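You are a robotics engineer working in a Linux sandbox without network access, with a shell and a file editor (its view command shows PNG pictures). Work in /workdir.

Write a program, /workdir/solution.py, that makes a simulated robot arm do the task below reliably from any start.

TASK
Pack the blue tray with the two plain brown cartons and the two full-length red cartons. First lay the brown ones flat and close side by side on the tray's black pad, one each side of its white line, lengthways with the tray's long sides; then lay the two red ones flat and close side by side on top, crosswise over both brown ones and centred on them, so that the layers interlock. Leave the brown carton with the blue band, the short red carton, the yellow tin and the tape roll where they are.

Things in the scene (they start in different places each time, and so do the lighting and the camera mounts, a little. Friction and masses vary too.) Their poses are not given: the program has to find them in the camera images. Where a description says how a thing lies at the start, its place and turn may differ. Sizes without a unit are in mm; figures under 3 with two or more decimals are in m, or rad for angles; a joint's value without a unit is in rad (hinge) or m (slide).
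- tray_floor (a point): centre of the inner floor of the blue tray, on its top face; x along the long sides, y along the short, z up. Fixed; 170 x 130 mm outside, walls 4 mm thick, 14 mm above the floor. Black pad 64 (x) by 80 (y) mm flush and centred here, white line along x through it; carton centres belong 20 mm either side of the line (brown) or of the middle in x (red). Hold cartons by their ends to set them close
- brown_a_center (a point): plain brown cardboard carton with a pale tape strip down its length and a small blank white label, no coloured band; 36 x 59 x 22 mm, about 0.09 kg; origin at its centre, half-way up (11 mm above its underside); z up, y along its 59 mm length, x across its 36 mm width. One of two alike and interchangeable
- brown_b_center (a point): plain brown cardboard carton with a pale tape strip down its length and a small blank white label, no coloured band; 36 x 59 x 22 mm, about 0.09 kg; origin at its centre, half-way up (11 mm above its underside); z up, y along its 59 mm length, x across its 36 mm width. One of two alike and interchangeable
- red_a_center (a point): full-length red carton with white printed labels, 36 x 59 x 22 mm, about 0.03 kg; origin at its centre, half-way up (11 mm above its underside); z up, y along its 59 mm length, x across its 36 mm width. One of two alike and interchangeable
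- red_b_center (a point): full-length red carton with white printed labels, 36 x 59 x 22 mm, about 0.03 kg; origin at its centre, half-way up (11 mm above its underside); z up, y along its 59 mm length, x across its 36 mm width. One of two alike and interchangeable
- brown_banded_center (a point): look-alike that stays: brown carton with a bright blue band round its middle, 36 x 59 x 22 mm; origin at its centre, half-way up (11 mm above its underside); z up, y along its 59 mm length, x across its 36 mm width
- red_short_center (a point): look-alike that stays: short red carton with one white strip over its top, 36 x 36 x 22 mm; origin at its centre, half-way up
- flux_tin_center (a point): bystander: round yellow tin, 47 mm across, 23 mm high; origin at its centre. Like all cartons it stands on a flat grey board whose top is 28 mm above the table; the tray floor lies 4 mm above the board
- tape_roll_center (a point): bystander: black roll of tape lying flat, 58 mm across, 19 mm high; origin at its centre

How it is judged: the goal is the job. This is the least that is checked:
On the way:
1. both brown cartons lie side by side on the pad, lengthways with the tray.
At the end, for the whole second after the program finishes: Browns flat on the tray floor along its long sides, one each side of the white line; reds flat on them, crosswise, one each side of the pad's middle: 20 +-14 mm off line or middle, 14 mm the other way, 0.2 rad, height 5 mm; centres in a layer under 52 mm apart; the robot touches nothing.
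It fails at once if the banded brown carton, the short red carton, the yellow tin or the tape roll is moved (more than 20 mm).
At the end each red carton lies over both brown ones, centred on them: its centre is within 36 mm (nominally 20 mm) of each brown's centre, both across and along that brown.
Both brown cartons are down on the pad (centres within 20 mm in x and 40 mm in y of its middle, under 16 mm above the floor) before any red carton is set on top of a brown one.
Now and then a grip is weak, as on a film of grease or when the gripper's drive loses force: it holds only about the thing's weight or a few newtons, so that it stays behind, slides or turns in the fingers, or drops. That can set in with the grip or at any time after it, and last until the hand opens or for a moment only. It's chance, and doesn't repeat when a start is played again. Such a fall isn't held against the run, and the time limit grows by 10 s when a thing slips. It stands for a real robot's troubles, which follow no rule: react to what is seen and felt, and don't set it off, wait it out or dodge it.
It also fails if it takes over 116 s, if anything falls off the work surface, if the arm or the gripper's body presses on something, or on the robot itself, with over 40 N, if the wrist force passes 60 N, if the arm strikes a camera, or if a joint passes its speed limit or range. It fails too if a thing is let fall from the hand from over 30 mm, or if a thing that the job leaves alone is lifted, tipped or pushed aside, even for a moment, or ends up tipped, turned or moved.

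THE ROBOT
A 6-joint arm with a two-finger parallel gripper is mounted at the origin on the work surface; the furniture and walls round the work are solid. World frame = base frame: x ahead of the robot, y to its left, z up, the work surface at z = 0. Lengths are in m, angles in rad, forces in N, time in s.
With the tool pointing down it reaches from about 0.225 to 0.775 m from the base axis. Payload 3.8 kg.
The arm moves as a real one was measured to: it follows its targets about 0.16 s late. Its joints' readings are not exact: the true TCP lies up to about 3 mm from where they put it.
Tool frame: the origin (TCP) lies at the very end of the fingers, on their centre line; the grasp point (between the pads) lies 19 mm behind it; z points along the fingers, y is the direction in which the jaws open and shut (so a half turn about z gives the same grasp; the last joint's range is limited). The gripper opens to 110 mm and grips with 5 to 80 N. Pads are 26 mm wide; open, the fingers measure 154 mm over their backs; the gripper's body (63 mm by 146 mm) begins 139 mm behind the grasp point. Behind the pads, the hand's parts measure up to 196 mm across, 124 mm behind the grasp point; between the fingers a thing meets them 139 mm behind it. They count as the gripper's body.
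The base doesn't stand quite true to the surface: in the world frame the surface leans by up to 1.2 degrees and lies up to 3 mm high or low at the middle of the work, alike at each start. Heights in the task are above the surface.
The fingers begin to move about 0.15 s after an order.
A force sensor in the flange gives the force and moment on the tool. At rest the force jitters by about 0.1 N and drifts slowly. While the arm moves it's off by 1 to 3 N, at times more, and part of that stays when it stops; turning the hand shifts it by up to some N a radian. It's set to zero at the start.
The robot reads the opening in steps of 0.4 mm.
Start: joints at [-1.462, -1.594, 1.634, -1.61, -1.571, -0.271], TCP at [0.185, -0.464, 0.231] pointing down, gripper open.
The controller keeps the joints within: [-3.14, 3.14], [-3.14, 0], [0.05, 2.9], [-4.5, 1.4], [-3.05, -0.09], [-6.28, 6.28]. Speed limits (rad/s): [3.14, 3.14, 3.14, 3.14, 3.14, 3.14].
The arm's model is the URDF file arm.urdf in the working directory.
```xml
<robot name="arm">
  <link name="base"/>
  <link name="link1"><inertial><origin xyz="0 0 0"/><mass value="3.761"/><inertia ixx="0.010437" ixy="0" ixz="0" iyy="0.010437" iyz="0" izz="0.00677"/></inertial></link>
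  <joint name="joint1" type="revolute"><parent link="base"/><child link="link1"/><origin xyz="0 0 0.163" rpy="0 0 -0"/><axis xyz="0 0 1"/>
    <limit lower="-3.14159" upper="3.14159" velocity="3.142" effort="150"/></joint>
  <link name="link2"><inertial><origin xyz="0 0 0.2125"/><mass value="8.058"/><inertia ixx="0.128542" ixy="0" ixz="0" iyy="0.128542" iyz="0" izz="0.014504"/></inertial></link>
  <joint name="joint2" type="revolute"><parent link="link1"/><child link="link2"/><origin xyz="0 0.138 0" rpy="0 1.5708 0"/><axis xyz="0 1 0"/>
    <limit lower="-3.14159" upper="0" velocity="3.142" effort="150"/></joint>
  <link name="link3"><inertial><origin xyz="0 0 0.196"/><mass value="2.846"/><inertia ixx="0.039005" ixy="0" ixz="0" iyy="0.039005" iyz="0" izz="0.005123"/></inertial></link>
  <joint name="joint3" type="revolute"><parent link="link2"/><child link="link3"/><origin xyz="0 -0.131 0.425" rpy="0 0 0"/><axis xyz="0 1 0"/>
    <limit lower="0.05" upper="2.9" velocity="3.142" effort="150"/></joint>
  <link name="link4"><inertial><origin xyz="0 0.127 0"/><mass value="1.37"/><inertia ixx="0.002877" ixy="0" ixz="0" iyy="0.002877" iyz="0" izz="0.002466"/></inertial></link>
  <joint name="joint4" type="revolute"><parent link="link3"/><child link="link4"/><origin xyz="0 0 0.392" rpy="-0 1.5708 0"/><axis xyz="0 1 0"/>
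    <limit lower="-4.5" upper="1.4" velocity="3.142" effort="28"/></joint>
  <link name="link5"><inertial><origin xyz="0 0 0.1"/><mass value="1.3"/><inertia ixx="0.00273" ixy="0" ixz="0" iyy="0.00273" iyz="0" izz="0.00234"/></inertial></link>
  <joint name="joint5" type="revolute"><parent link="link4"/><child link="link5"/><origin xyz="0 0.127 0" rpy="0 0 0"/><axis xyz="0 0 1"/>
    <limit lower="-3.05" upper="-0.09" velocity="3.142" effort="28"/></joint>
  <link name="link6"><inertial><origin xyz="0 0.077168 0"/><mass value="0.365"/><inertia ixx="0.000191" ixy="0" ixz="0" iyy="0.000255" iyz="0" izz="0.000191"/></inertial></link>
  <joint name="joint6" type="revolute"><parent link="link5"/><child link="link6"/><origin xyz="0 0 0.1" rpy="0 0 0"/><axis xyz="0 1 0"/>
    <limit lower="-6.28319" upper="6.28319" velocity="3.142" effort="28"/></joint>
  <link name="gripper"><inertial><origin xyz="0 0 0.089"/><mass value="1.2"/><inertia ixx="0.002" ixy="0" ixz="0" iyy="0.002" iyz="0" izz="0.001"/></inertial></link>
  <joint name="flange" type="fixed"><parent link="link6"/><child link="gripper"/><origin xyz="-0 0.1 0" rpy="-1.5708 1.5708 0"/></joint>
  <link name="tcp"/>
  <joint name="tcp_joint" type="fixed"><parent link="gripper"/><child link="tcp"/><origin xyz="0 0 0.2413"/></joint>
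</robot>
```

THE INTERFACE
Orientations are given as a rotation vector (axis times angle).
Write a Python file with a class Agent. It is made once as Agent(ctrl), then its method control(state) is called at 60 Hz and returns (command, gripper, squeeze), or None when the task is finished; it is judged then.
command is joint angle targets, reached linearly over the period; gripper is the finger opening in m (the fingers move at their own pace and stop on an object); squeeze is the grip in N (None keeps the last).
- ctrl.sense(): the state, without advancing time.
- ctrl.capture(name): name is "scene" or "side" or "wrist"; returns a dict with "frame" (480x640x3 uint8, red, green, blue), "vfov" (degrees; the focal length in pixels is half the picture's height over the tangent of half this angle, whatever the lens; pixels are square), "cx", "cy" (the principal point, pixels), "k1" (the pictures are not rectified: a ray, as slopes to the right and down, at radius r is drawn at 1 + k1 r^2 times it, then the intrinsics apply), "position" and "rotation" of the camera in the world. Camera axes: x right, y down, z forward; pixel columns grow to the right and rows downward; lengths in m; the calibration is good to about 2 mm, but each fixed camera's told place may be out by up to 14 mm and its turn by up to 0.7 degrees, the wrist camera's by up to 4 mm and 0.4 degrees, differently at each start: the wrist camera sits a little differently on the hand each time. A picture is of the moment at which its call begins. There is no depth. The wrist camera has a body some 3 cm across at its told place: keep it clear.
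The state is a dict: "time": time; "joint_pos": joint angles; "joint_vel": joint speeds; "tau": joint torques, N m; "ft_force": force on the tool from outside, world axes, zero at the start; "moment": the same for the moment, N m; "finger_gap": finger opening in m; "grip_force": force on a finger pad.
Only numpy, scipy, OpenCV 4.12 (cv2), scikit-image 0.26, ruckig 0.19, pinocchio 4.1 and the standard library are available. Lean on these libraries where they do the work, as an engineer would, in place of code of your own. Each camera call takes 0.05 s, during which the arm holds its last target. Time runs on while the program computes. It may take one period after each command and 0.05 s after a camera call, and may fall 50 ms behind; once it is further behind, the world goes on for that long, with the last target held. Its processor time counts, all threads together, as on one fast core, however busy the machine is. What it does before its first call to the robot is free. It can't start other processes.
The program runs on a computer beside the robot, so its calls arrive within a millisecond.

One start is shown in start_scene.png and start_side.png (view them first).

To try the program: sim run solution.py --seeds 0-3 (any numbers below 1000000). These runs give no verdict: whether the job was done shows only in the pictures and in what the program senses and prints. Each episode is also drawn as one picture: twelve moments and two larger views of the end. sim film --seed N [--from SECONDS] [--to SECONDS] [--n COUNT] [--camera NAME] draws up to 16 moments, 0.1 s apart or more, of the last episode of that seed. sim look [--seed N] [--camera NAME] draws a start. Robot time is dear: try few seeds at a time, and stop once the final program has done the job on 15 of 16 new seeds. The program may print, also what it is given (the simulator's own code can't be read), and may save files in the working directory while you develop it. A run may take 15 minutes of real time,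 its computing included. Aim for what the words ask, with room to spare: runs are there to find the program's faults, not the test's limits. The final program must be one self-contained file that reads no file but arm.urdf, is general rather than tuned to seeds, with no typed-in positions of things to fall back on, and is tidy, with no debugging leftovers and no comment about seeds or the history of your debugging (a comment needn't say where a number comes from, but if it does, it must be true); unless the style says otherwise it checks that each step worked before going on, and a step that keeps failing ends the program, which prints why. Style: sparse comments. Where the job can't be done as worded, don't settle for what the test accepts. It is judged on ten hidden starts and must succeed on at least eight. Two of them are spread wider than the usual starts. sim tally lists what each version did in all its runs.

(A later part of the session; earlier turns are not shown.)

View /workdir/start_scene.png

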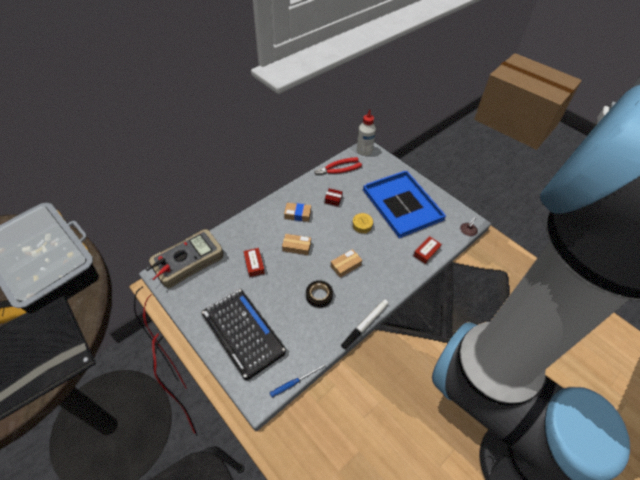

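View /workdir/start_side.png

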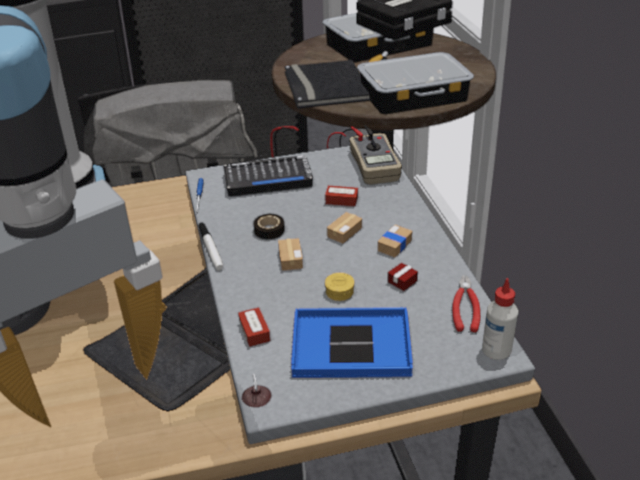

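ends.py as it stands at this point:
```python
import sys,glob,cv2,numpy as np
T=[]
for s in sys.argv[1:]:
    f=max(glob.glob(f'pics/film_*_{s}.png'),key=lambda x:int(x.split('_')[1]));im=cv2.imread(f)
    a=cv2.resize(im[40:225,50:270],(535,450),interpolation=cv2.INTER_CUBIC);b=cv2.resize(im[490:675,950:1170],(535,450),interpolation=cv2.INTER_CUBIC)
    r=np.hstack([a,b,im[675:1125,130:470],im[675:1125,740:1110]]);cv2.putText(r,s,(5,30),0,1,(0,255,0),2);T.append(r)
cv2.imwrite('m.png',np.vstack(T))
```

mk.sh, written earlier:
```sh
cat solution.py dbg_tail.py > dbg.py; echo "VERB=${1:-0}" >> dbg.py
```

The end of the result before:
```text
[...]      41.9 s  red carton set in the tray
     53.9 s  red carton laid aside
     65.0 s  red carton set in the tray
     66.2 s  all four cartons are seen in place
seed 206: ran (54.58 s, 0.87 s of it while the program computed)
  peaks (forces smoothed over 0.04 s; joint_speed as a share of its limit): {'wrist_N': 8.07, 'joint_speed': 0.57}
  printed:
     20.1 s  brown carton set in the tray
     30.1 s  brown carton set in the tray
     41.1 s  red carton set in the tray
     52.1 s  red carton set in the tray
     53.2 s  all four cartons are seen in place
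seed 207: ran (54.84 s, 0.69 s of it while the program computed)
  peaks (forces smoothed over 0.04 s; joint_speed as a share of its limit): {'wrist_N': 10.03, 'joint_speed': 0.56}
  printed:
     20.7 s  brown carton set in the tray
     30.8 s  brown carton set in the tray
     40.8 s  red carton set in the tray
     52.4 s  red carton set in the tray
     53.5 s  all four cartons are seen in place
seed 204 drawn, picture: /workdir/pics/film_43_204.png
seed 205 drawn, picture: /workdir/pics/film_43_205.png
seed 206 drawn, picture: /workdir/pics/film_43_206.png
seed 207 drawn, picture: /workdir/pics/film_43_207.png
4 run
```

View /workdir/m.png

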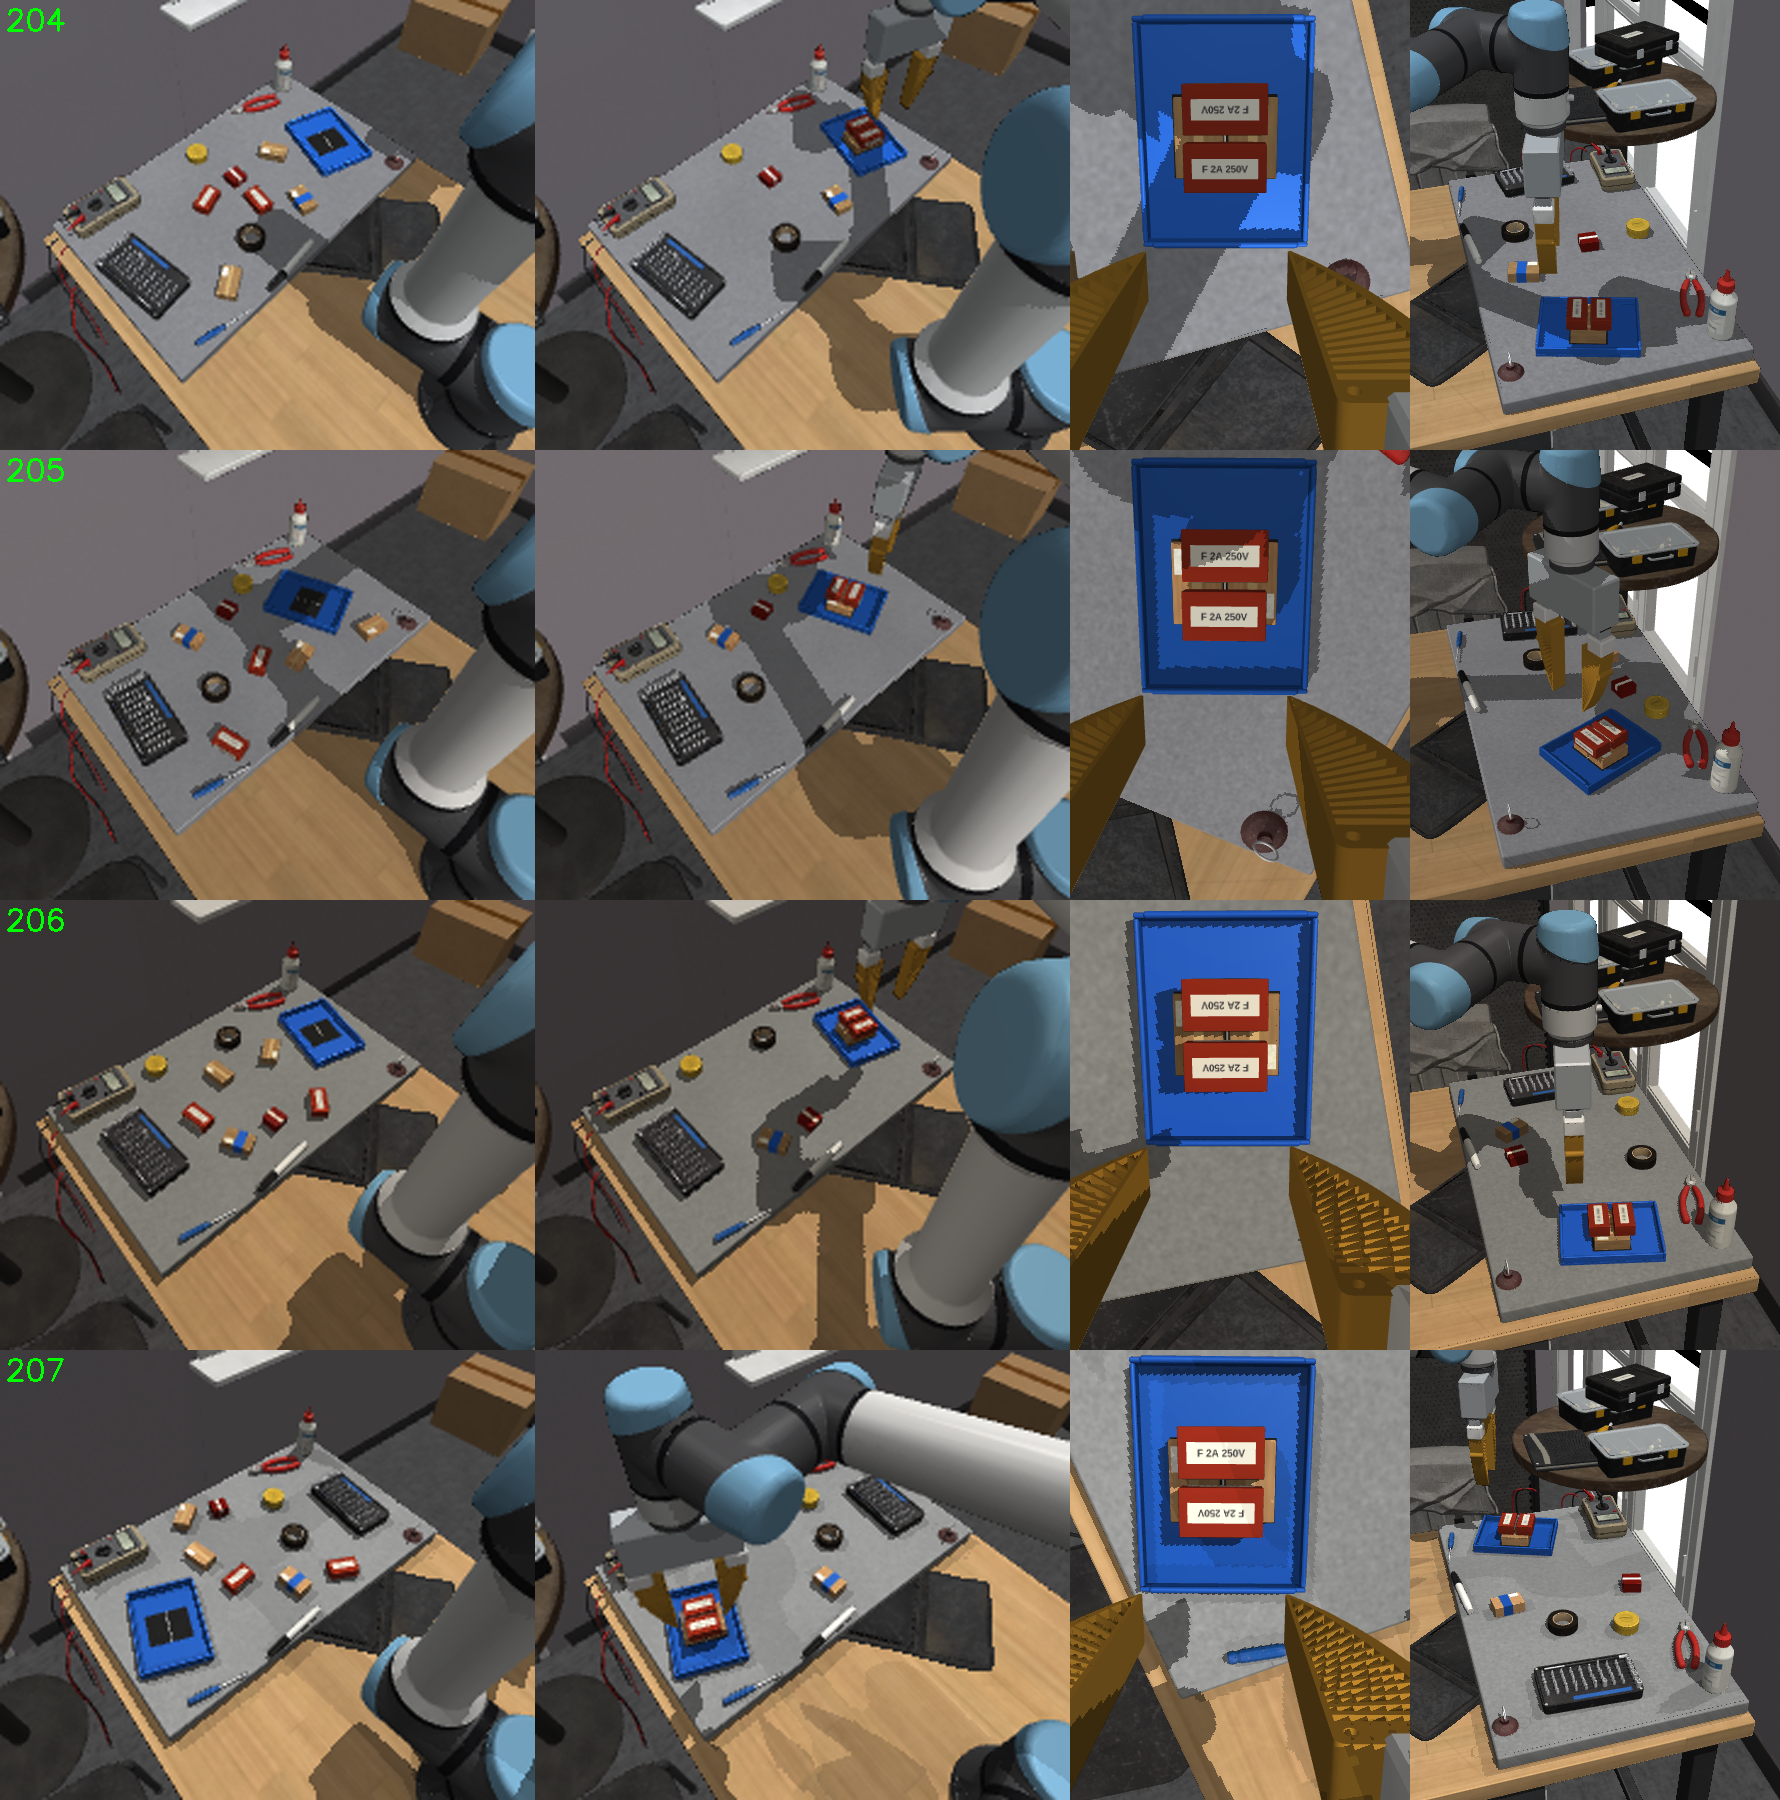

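```bash
cd /workdir; sim film --seed 204 --from 26.6 --to 29 --n 8 --camera side; sim film --seed 201 --from 47.8 --to 50.4 --n 8 --camera side; python3 - <<'E'
import cv2,glob,numpy as np
I=[cv2.imread(sorted(glob.glob(f'pics/part_*_{s}.png'))[-1]) for s in(204,201)]
cv2.imwrite('f.png',cv2.resize(np.vstack(I),None,fx=1.6,fy=1.6,interpolation=cv2.INTER_CUBIC))
E
sim run solution.py --seeds 208-211; python3 ends.py 208 209 210 211
```

View /workdir/f.png

View /workdir/m.png

```text
picture: /workdir/pics/part_1_204.png
picture: /workdir/pics/part_2_201.png
seed 208: ran (63.34 s, 0.78 s of it while the program computed)
  peaks (forces smoothed over 0.04 s; joint_speed as a share of its limit): {'wrist_N': 8.95, 'joint_speed': 0.67}
  printed:
     20.4 s  brown carton set in the tray
     26.4 s  the brown carton slipped out of the hand
     26.4 s  looking for a brown carton
     38.5 s  brown carton set in the tray
     49.8 s  red carton set in the tray
     60.9 s  red carton set in the tray
     62.0 s  all four cartons are seen in place
seed 209: ran (57.38 s, 0.81 s of it while the program computed)
  peaks (forces smoothed over 0.04 s; joint_speed as a share of its limit): {'wrist_N': 9.43, 'joint_speed': 0.67}
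  printed:
     21.7 s  brown carton set in the tray
     33.1 s  brown carton set in the tray
     43.6 s  red carton set in the tray
     54.9 s  red carton set in the tray
     56.0 s  all four cartons are seen in place
seed 210: ran (55.23 s, 0.75 s of it while the program computed)
  peaks (forces smoothed over 0.04 s; joint_speed as a share of its limit): {'wrist_N': 10.53, 'joint_speed': 0.62}
  printed:
     20.9 s  brown carton set in the tray
     31.2 s  brown carton set in the tray
     41.4 s  red carton set in the tray
     52.8 s  red carton set in the tray
     53.9 s  all four cartons are seen in place
seed 211: ran (56.93 s, 1.02 s of it while the program computed)
  peaks (forces smoothed over 0.04 s; joint_speed as a share of its limit): {'wrist_N': 9.35, 'joint_speed': 0.71}
  printed:
     21.4 s  brown carton set in the tray
     32.8 s  brown carton set in the tray
     43.5 s  red carton set in the tray
     54.5 s  red carton set in the tray
     55.6 s  all four cartons are seen in place
seed 208 drawn, picture: /workdir/pics/film_47_208.png
seed 209 drawn, picture: /workdir/pics/film_47_209.png
seed 210 drawn, picture: /workdir/pics/film_47_210.png
seed 211 drawn, picture: /workdir/pics/film_47_211.png
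4 run
```

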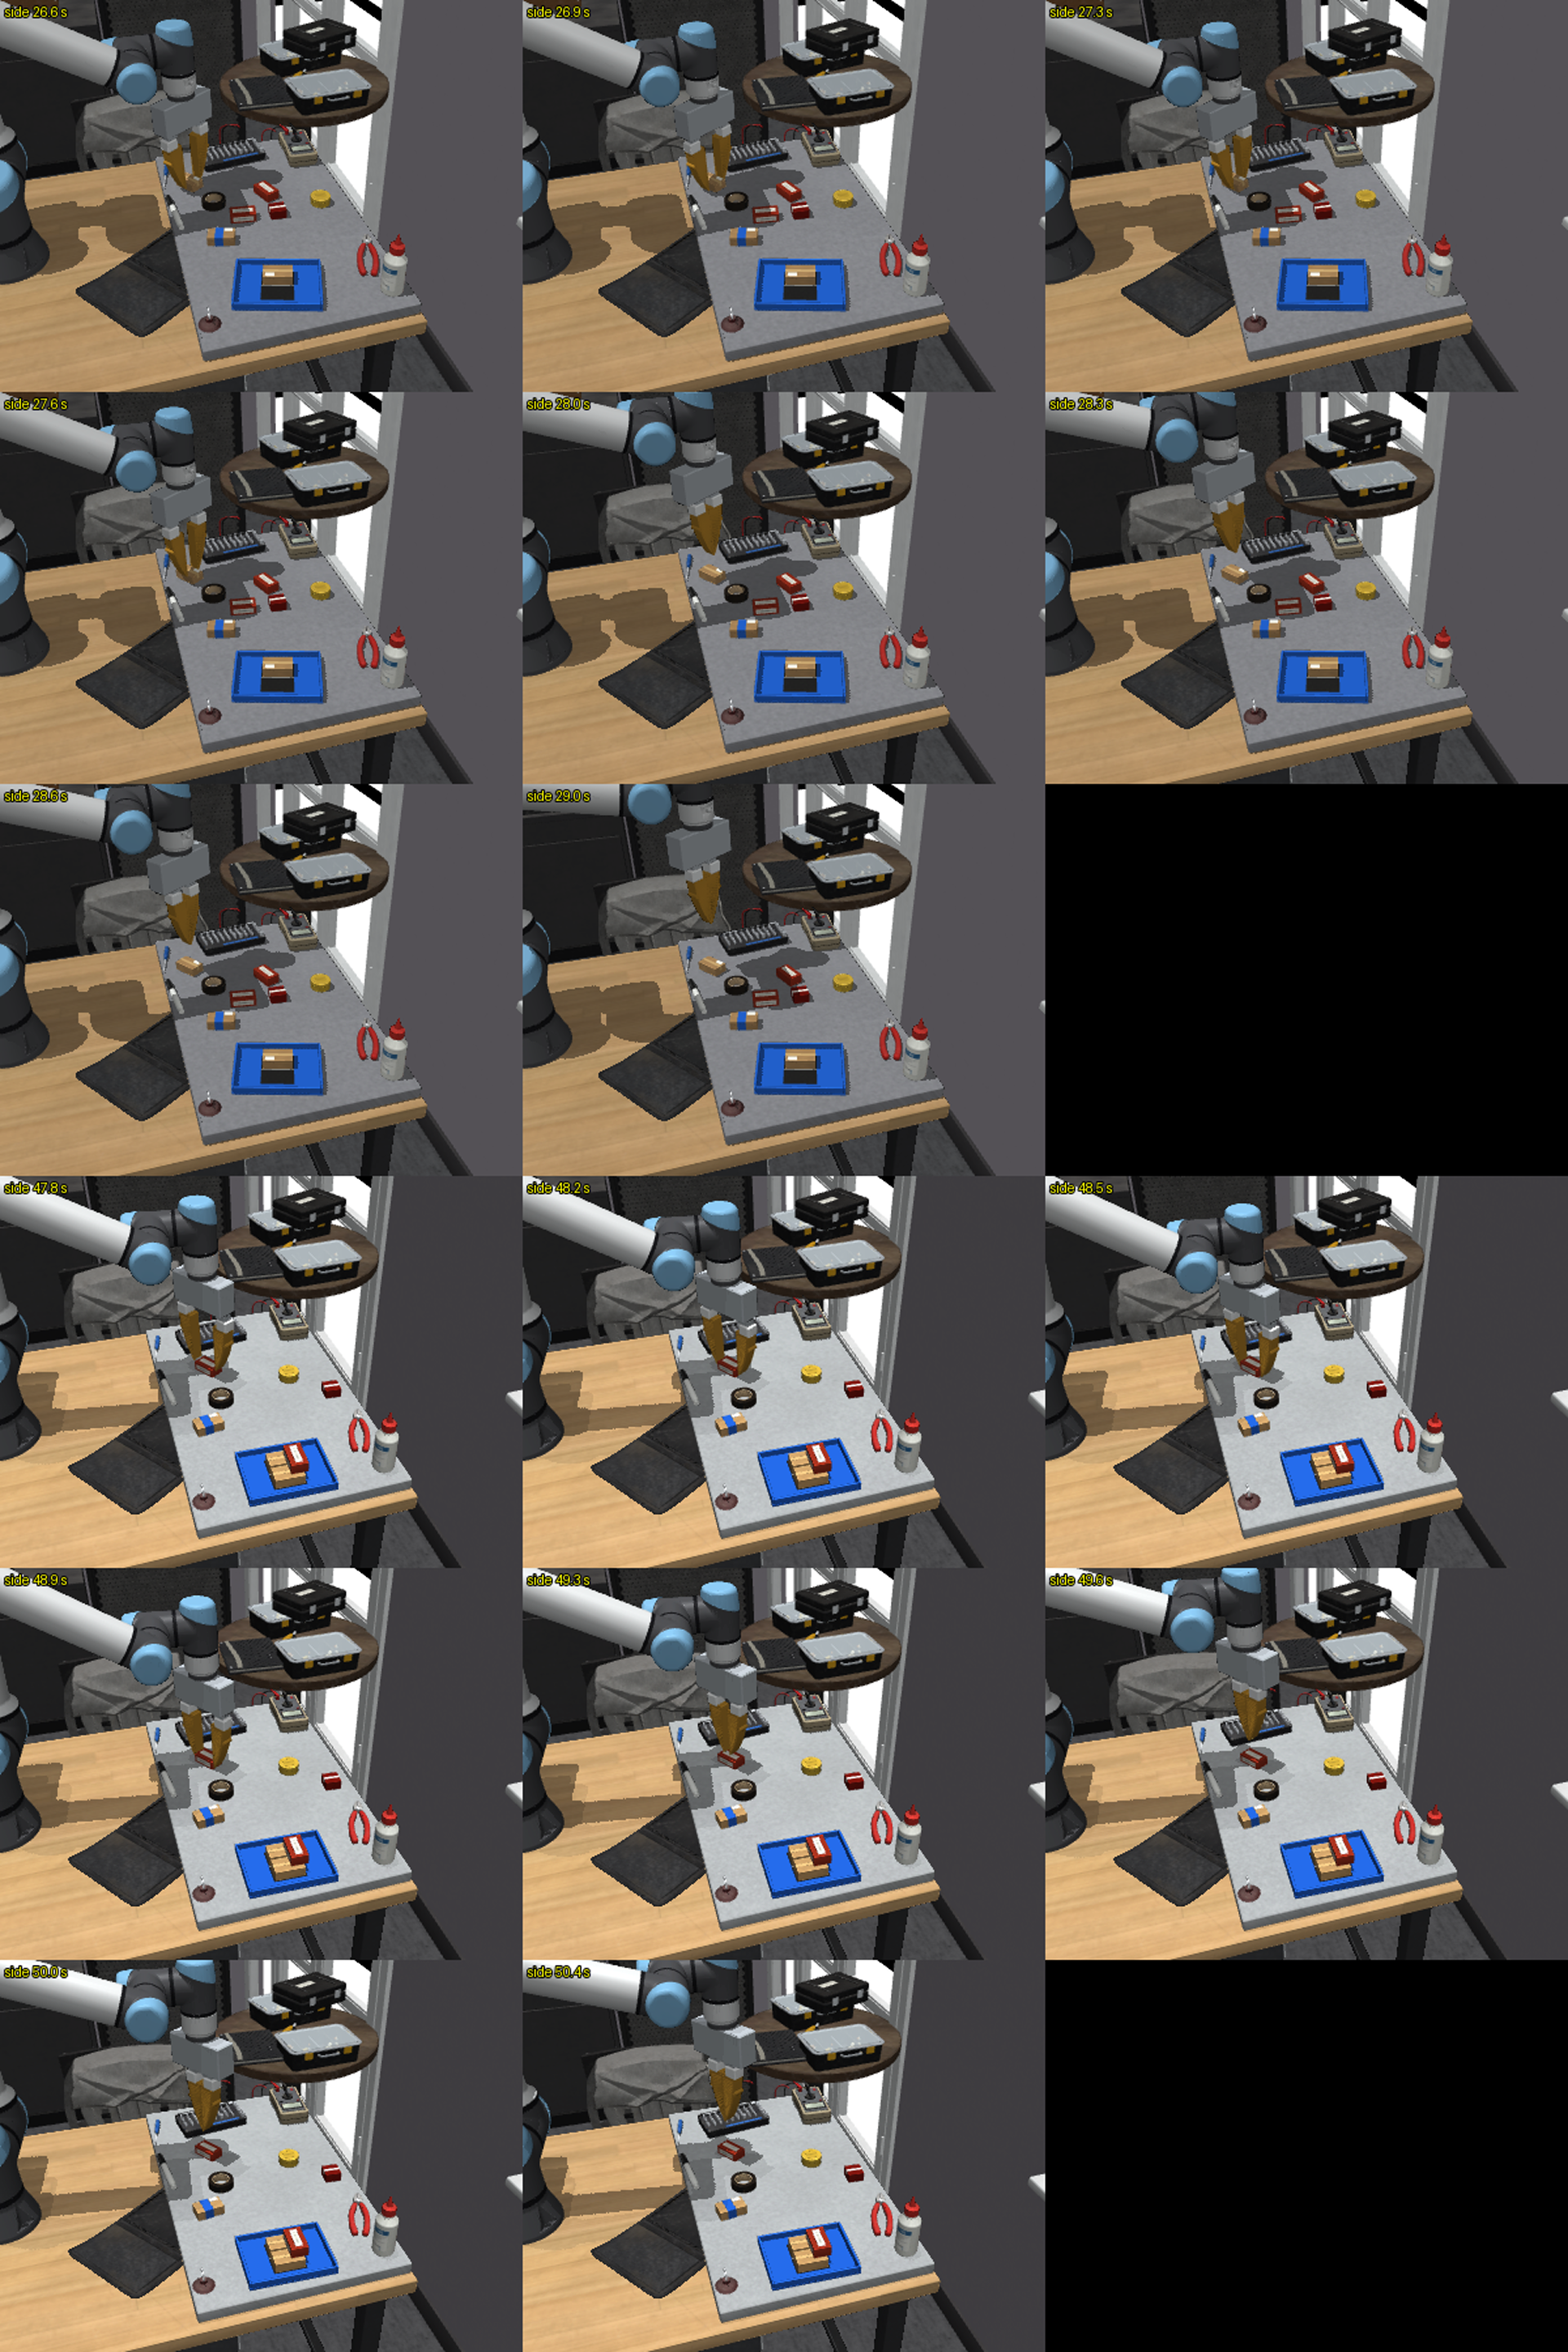

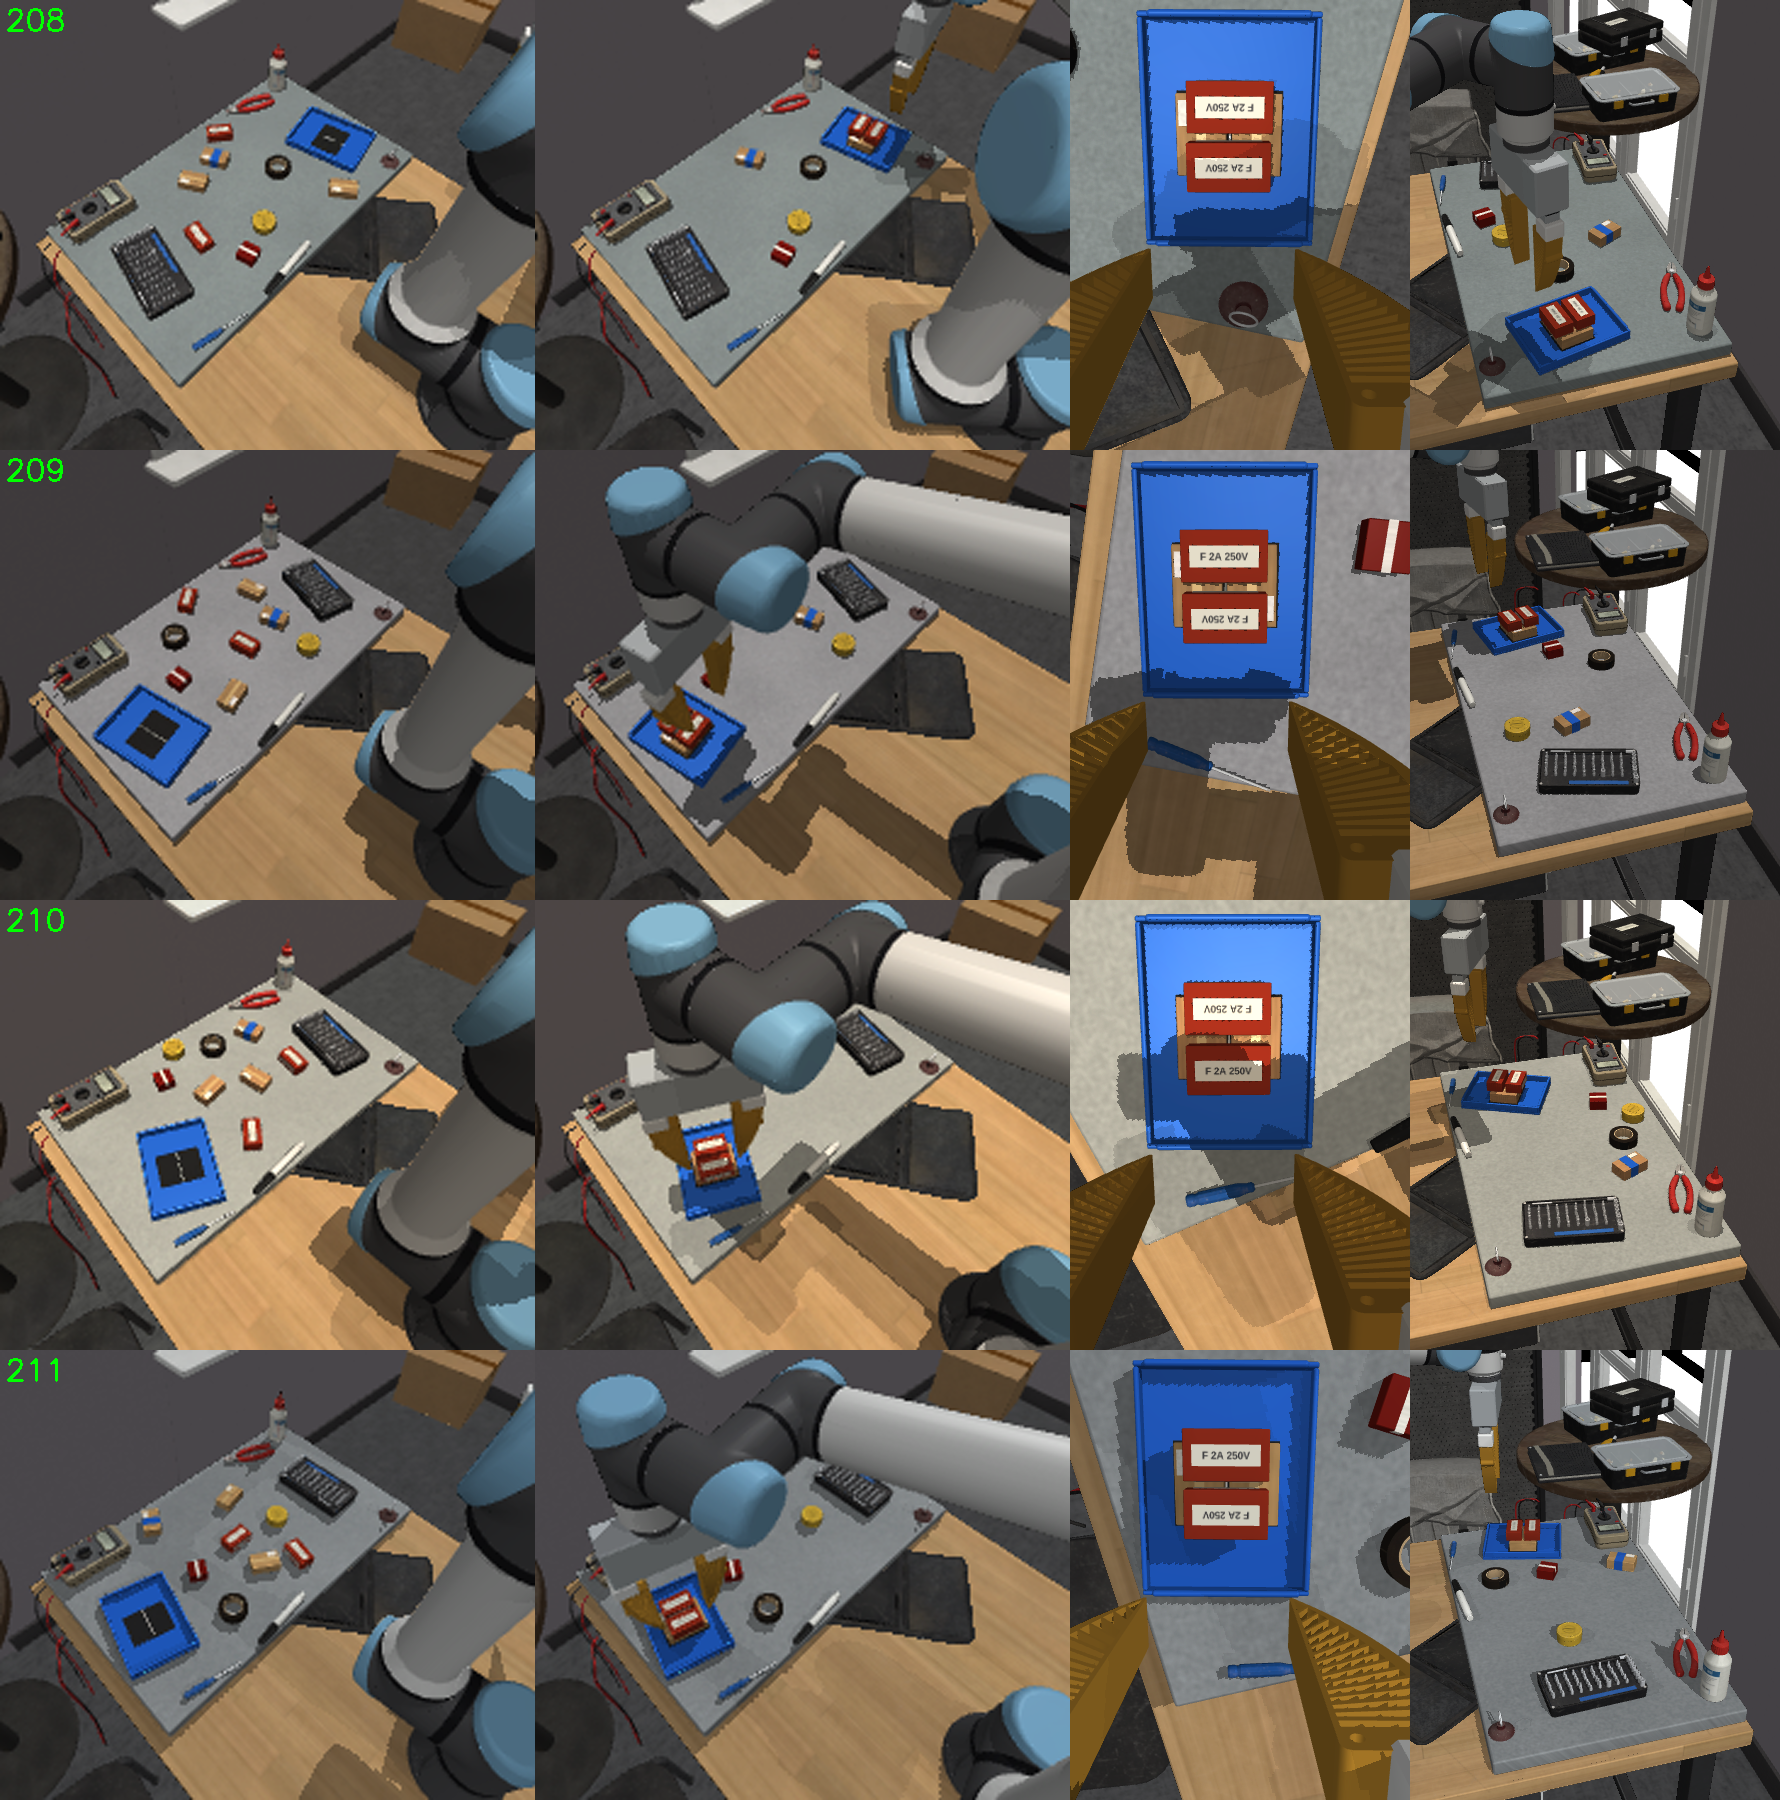

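```bash
cd /workdir; sim run solution.py --seeds 212-215; python3 ends.py 212 213 214 215; sim film --seed 208 --from 24.6 --to 27 --n 6 --camera scene; cp $(ls -t pics/part_*_208.png | head -1) f.png; sim tally; md5sum solution.py
```

View /workdir/m.png

View /workdir/f.png

```text
seed 212: ran (55.45 s, 0.82 s of it while the program computed)
  peaks (forces smoothed over 0.04 s; joint_speed as a share of its limit): {'wrist_N': 9.82, 'joint_speed': 0.63}
  printed:
     20.5 s  brown carton set in the tray
     31.7 s  brown carton set in the tray
     41.9 s  red carton set in the tray
     52.9 s  red carton set in the tray
     54.1 s  all four cartons are seen in place
seed 213: ran (55.89 s, 0.89 s of it while the program computed)
  peaks (forces smoothed over 0.04 s; joint_speed as a share of its limit): {'wrist_N': 8.02, 'joint_speed': 0.57}
  printed:
     20.8 s  brown carton set in the tray
     31.9 s  brown carton set in the tray
     41.8 s  red carton set in the tray
     53.5 s  red carton set in the tray
     54.5 s  all four cartons are seen in place
seed 214: ran (67.54 s, 1.11 s of it while the program computed)
  peaks (forces smoothed over 0.04 s; joint_speed as a share of its limit): {'wrist_N': 8.64, 'joint_speed': 0.59}
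  printed:
     20.6 s  brown carton set in the tray
     31.9 s  brown carton set in the tray
     41.7 s  red carton set in the tray
     48.3 s  the grip has gone weak, so the carton is put back
     52.0 s  looking for a red carton
     65.1 s  red carton set in the tray
     66.2 s  all four cartons are seen in place
seed 215: ran (66.36 s, 1.01 s of it while the program computed)
  peaks (forces smoothed over 0.04 s; joint_speed as a share of its limit): {'wrist_N': 8.51, 'joint_speed': 0.71}
  printed:
     22.1 s  brown carton set in the tray
     34.3 s  brown carton set in the tray
     44.1 s  red carton set in the tray
     50.9 s  the red carton slipped out of the hand
     50.9 s  looking for a red carton
     63.9 s  red carton set in the tray
     65.0 s  all four cartons are seen in place
seed 212 drawn, picture: /workdir/pics/film_51_212.png
seed 213 drawn, picture: /workdir/pics/film_51_213.png
seed 214 drawn, picture: /workdir/pics/film_51_214.png
seed 215 drawn, picture: /workdir/pics/film_51_215.png
4 run
picture: /workdir/pics/part_3_208.png
versions 1-3: 5 runs
version 4, dbg.py: 5 runs, on seeds 1-5; peak wrist force 14 N, highest fall 0 mm, largest shift of a thing to be left alone 0 mm
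version 5, inj.py: 2 runs, on seeds 1,4; peak wrist force 20 N, highest fall 48 mm, largest shift of a thing to be left alone 8 mm
version 6, inj.py: 1 runs, on seeds 4; peak wrist force 10 N, highest fall 19 mm, largest shift of a thing to be left alone 0 mm
version 7, inj.py: 2 runs, on seeds 6-7; peak wrist force 11 N, highest fall 14 mm, largest shift of a thing to be left alone 0 mm
version 8, inj.py: 1 runs, on seeds 6; peak wrist force 10 N, highest fall 14 mm, largest shift of a thing to be left alone 0 mm
version 9, inj.py: 1 runs, on seeds 8; peak wrist force 9 N, highest fall 10 mm, largest shift of a thing to be left alone 0 mm
version 10, inj.py: 3 runs, on seeds 9-11; peak wrist force 10 N, highest fall 24 mm, largest shift of a thing to be left alone 1 mm
version 11, inj.py: 1 runs, on seeds 12; peak wrist force 9 N, highest fall 0 mm, largest shift of a thing to be left alone 0 mm
version 12, inj.py: 1 runs, on seeds 13; peak wrist force 10 N, highest fall 0 mm, largest shift of a thing to be left alone 0 mm
version 13, solution.py: 12 runs, on seeds 100-111; peak wrist force 14 N, highest fall 20 mm, largest shift of a thing to be left alone 0 mm
version 14, dbg.py: 1 runs, on seeds 108; peak wrist force 10 N, highest fall 0 mm, largest shift of a thing to be left alone 0 mm
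version 15, solution.py as it stands: 16 runs, on seeds 200-215; peak wrist force 11 N, highest fall 0 mm, largest shift of a thing to be left alone 0 mm
b8fdd0d54370642df666359ea022184f  solution.py
```

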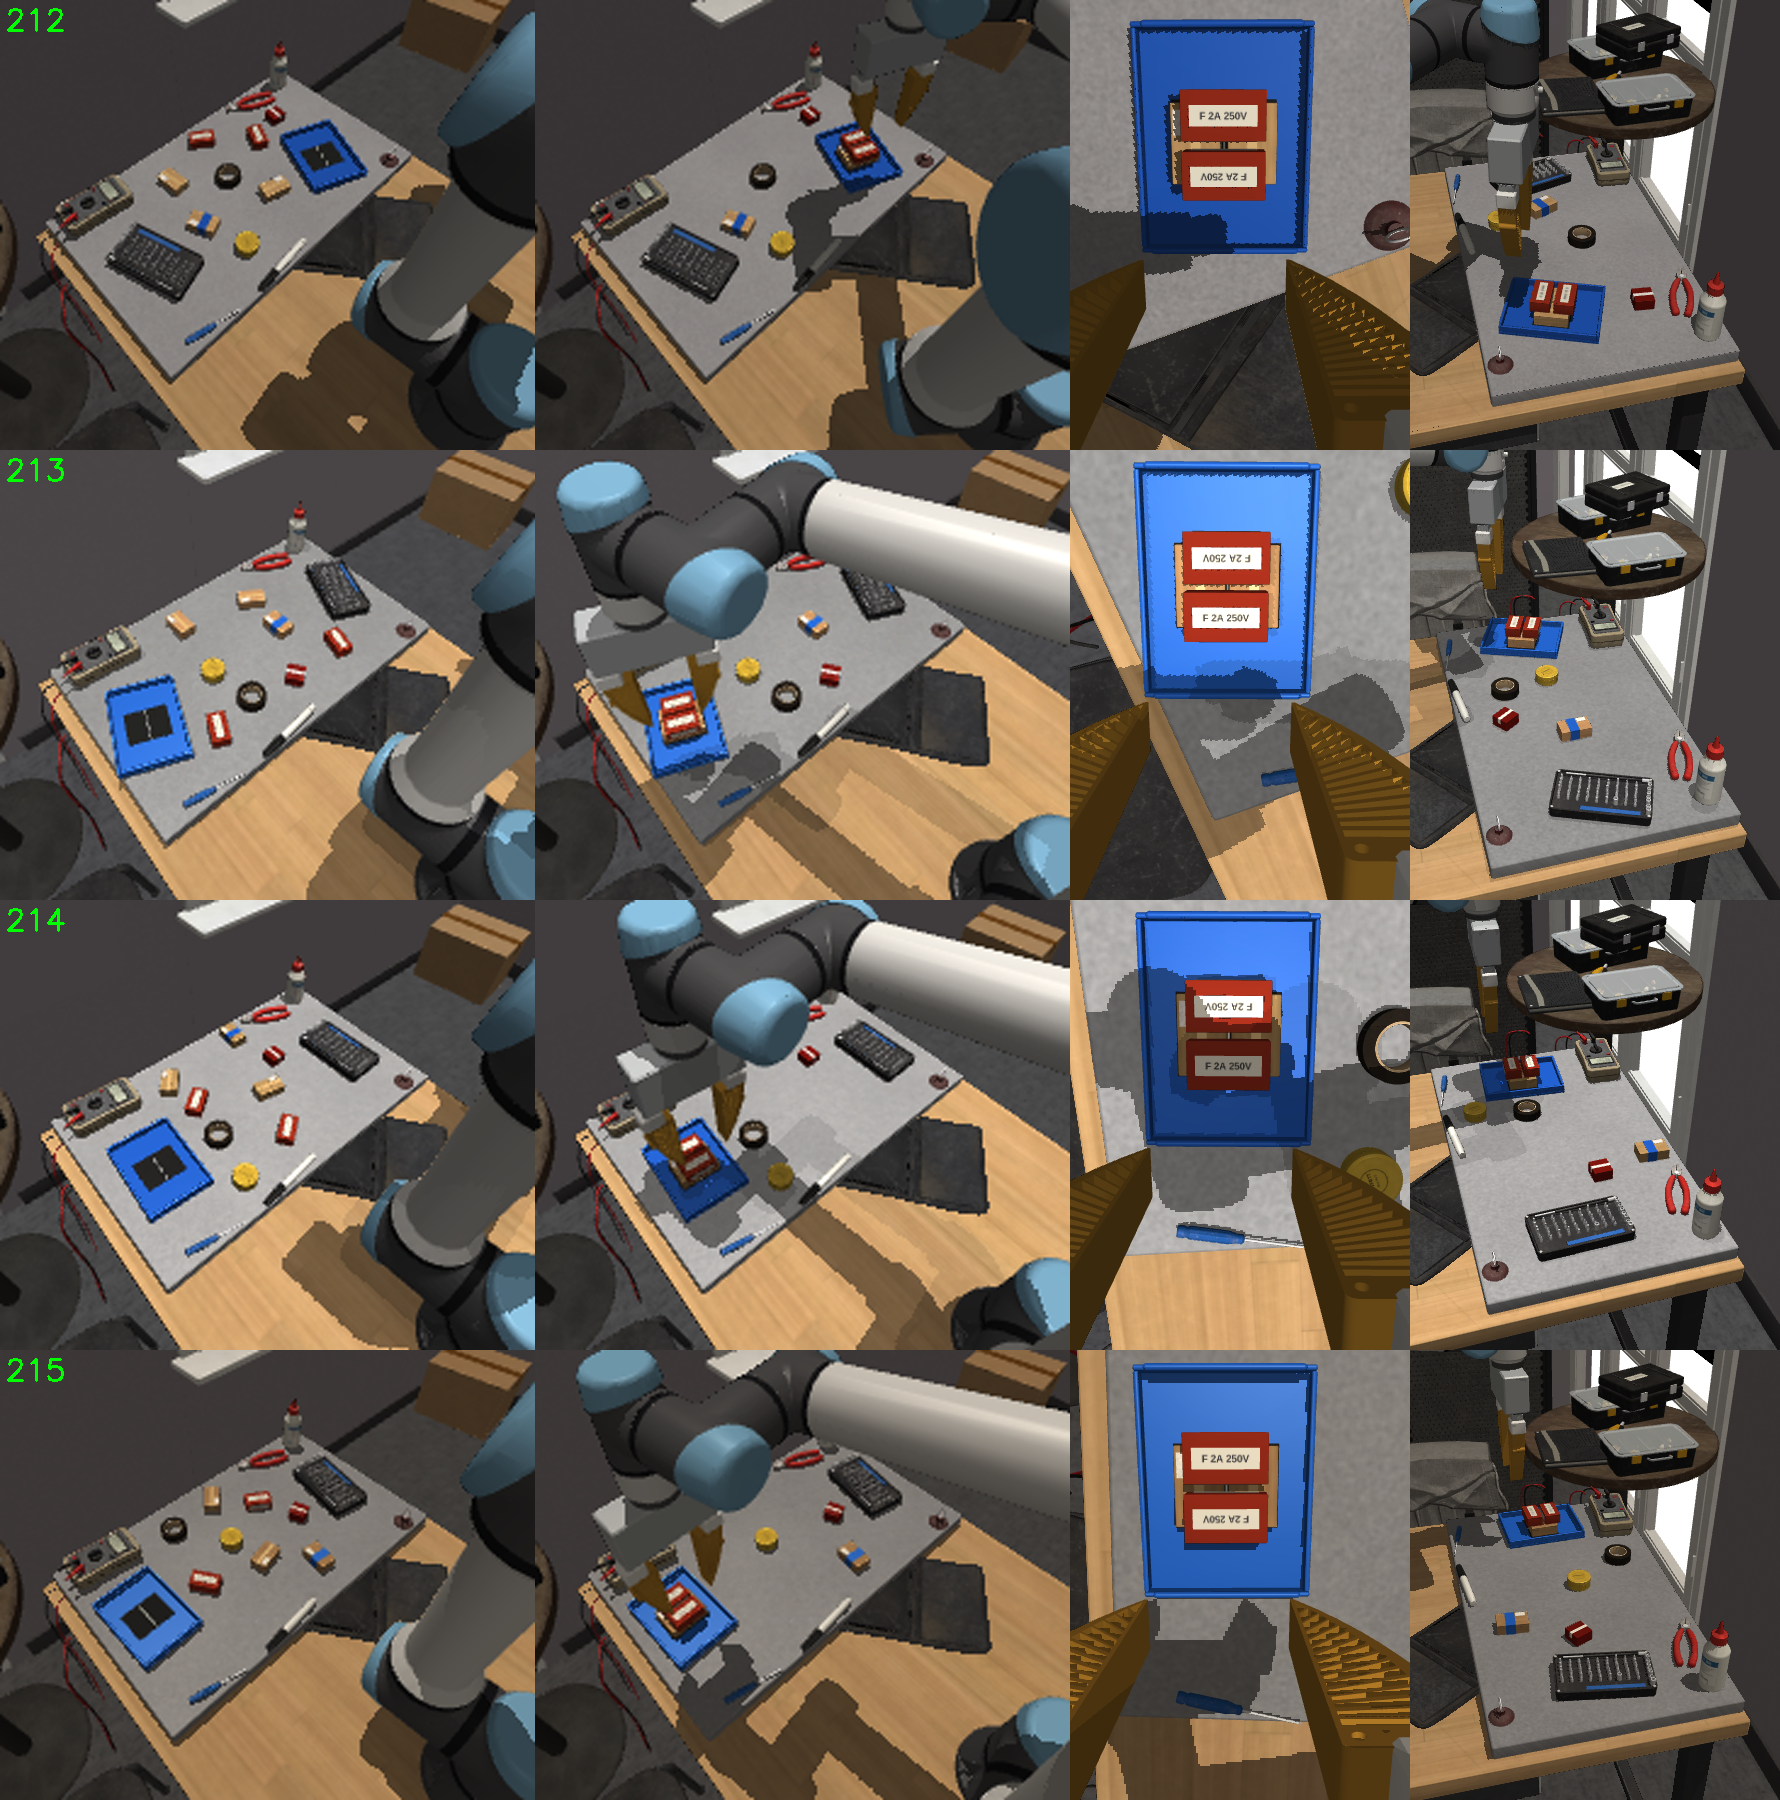

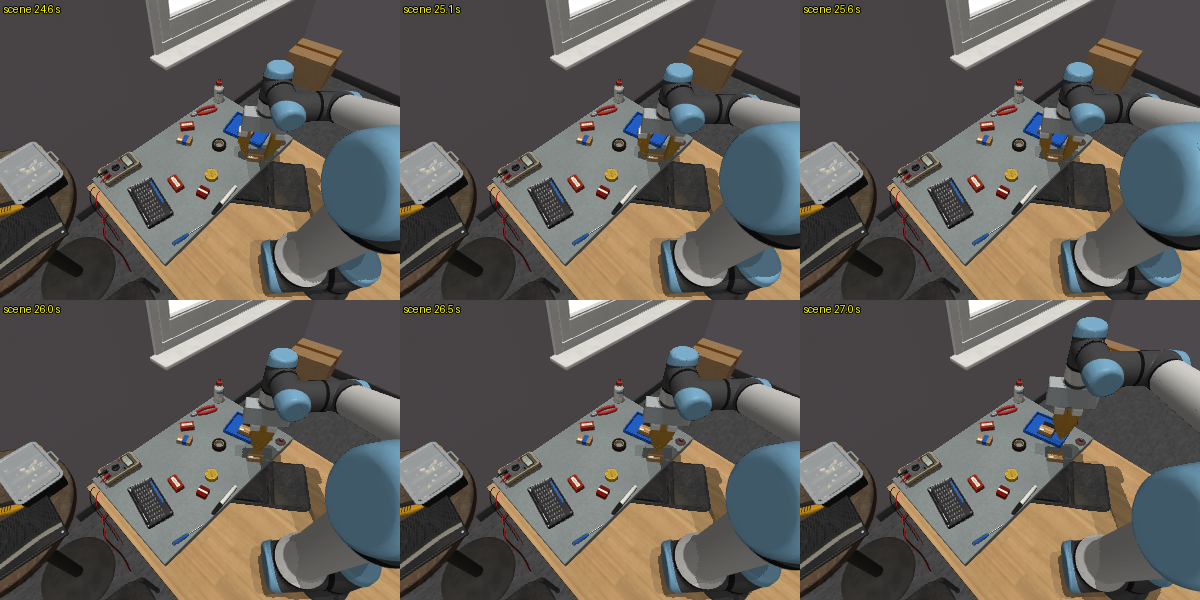

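```bash
cd /workdir; rm -rf data __pycache__ probe.py t1.py off*.py dbg*.py inj*.py ed.py lib.py show.py tr.py ends.py mk.sh *.pk fixed.pkl f.txt f.png m.png c.png w?.png map?.png; ls; md5sum solution.py; grep -n -i -E "seed|debug|pickle" solution.py
```

```text
arm.urdf
pics
solution.py
start_scene.png
start_side.png
b8fdd0d54370642df666359ea022184f  solution.py
```

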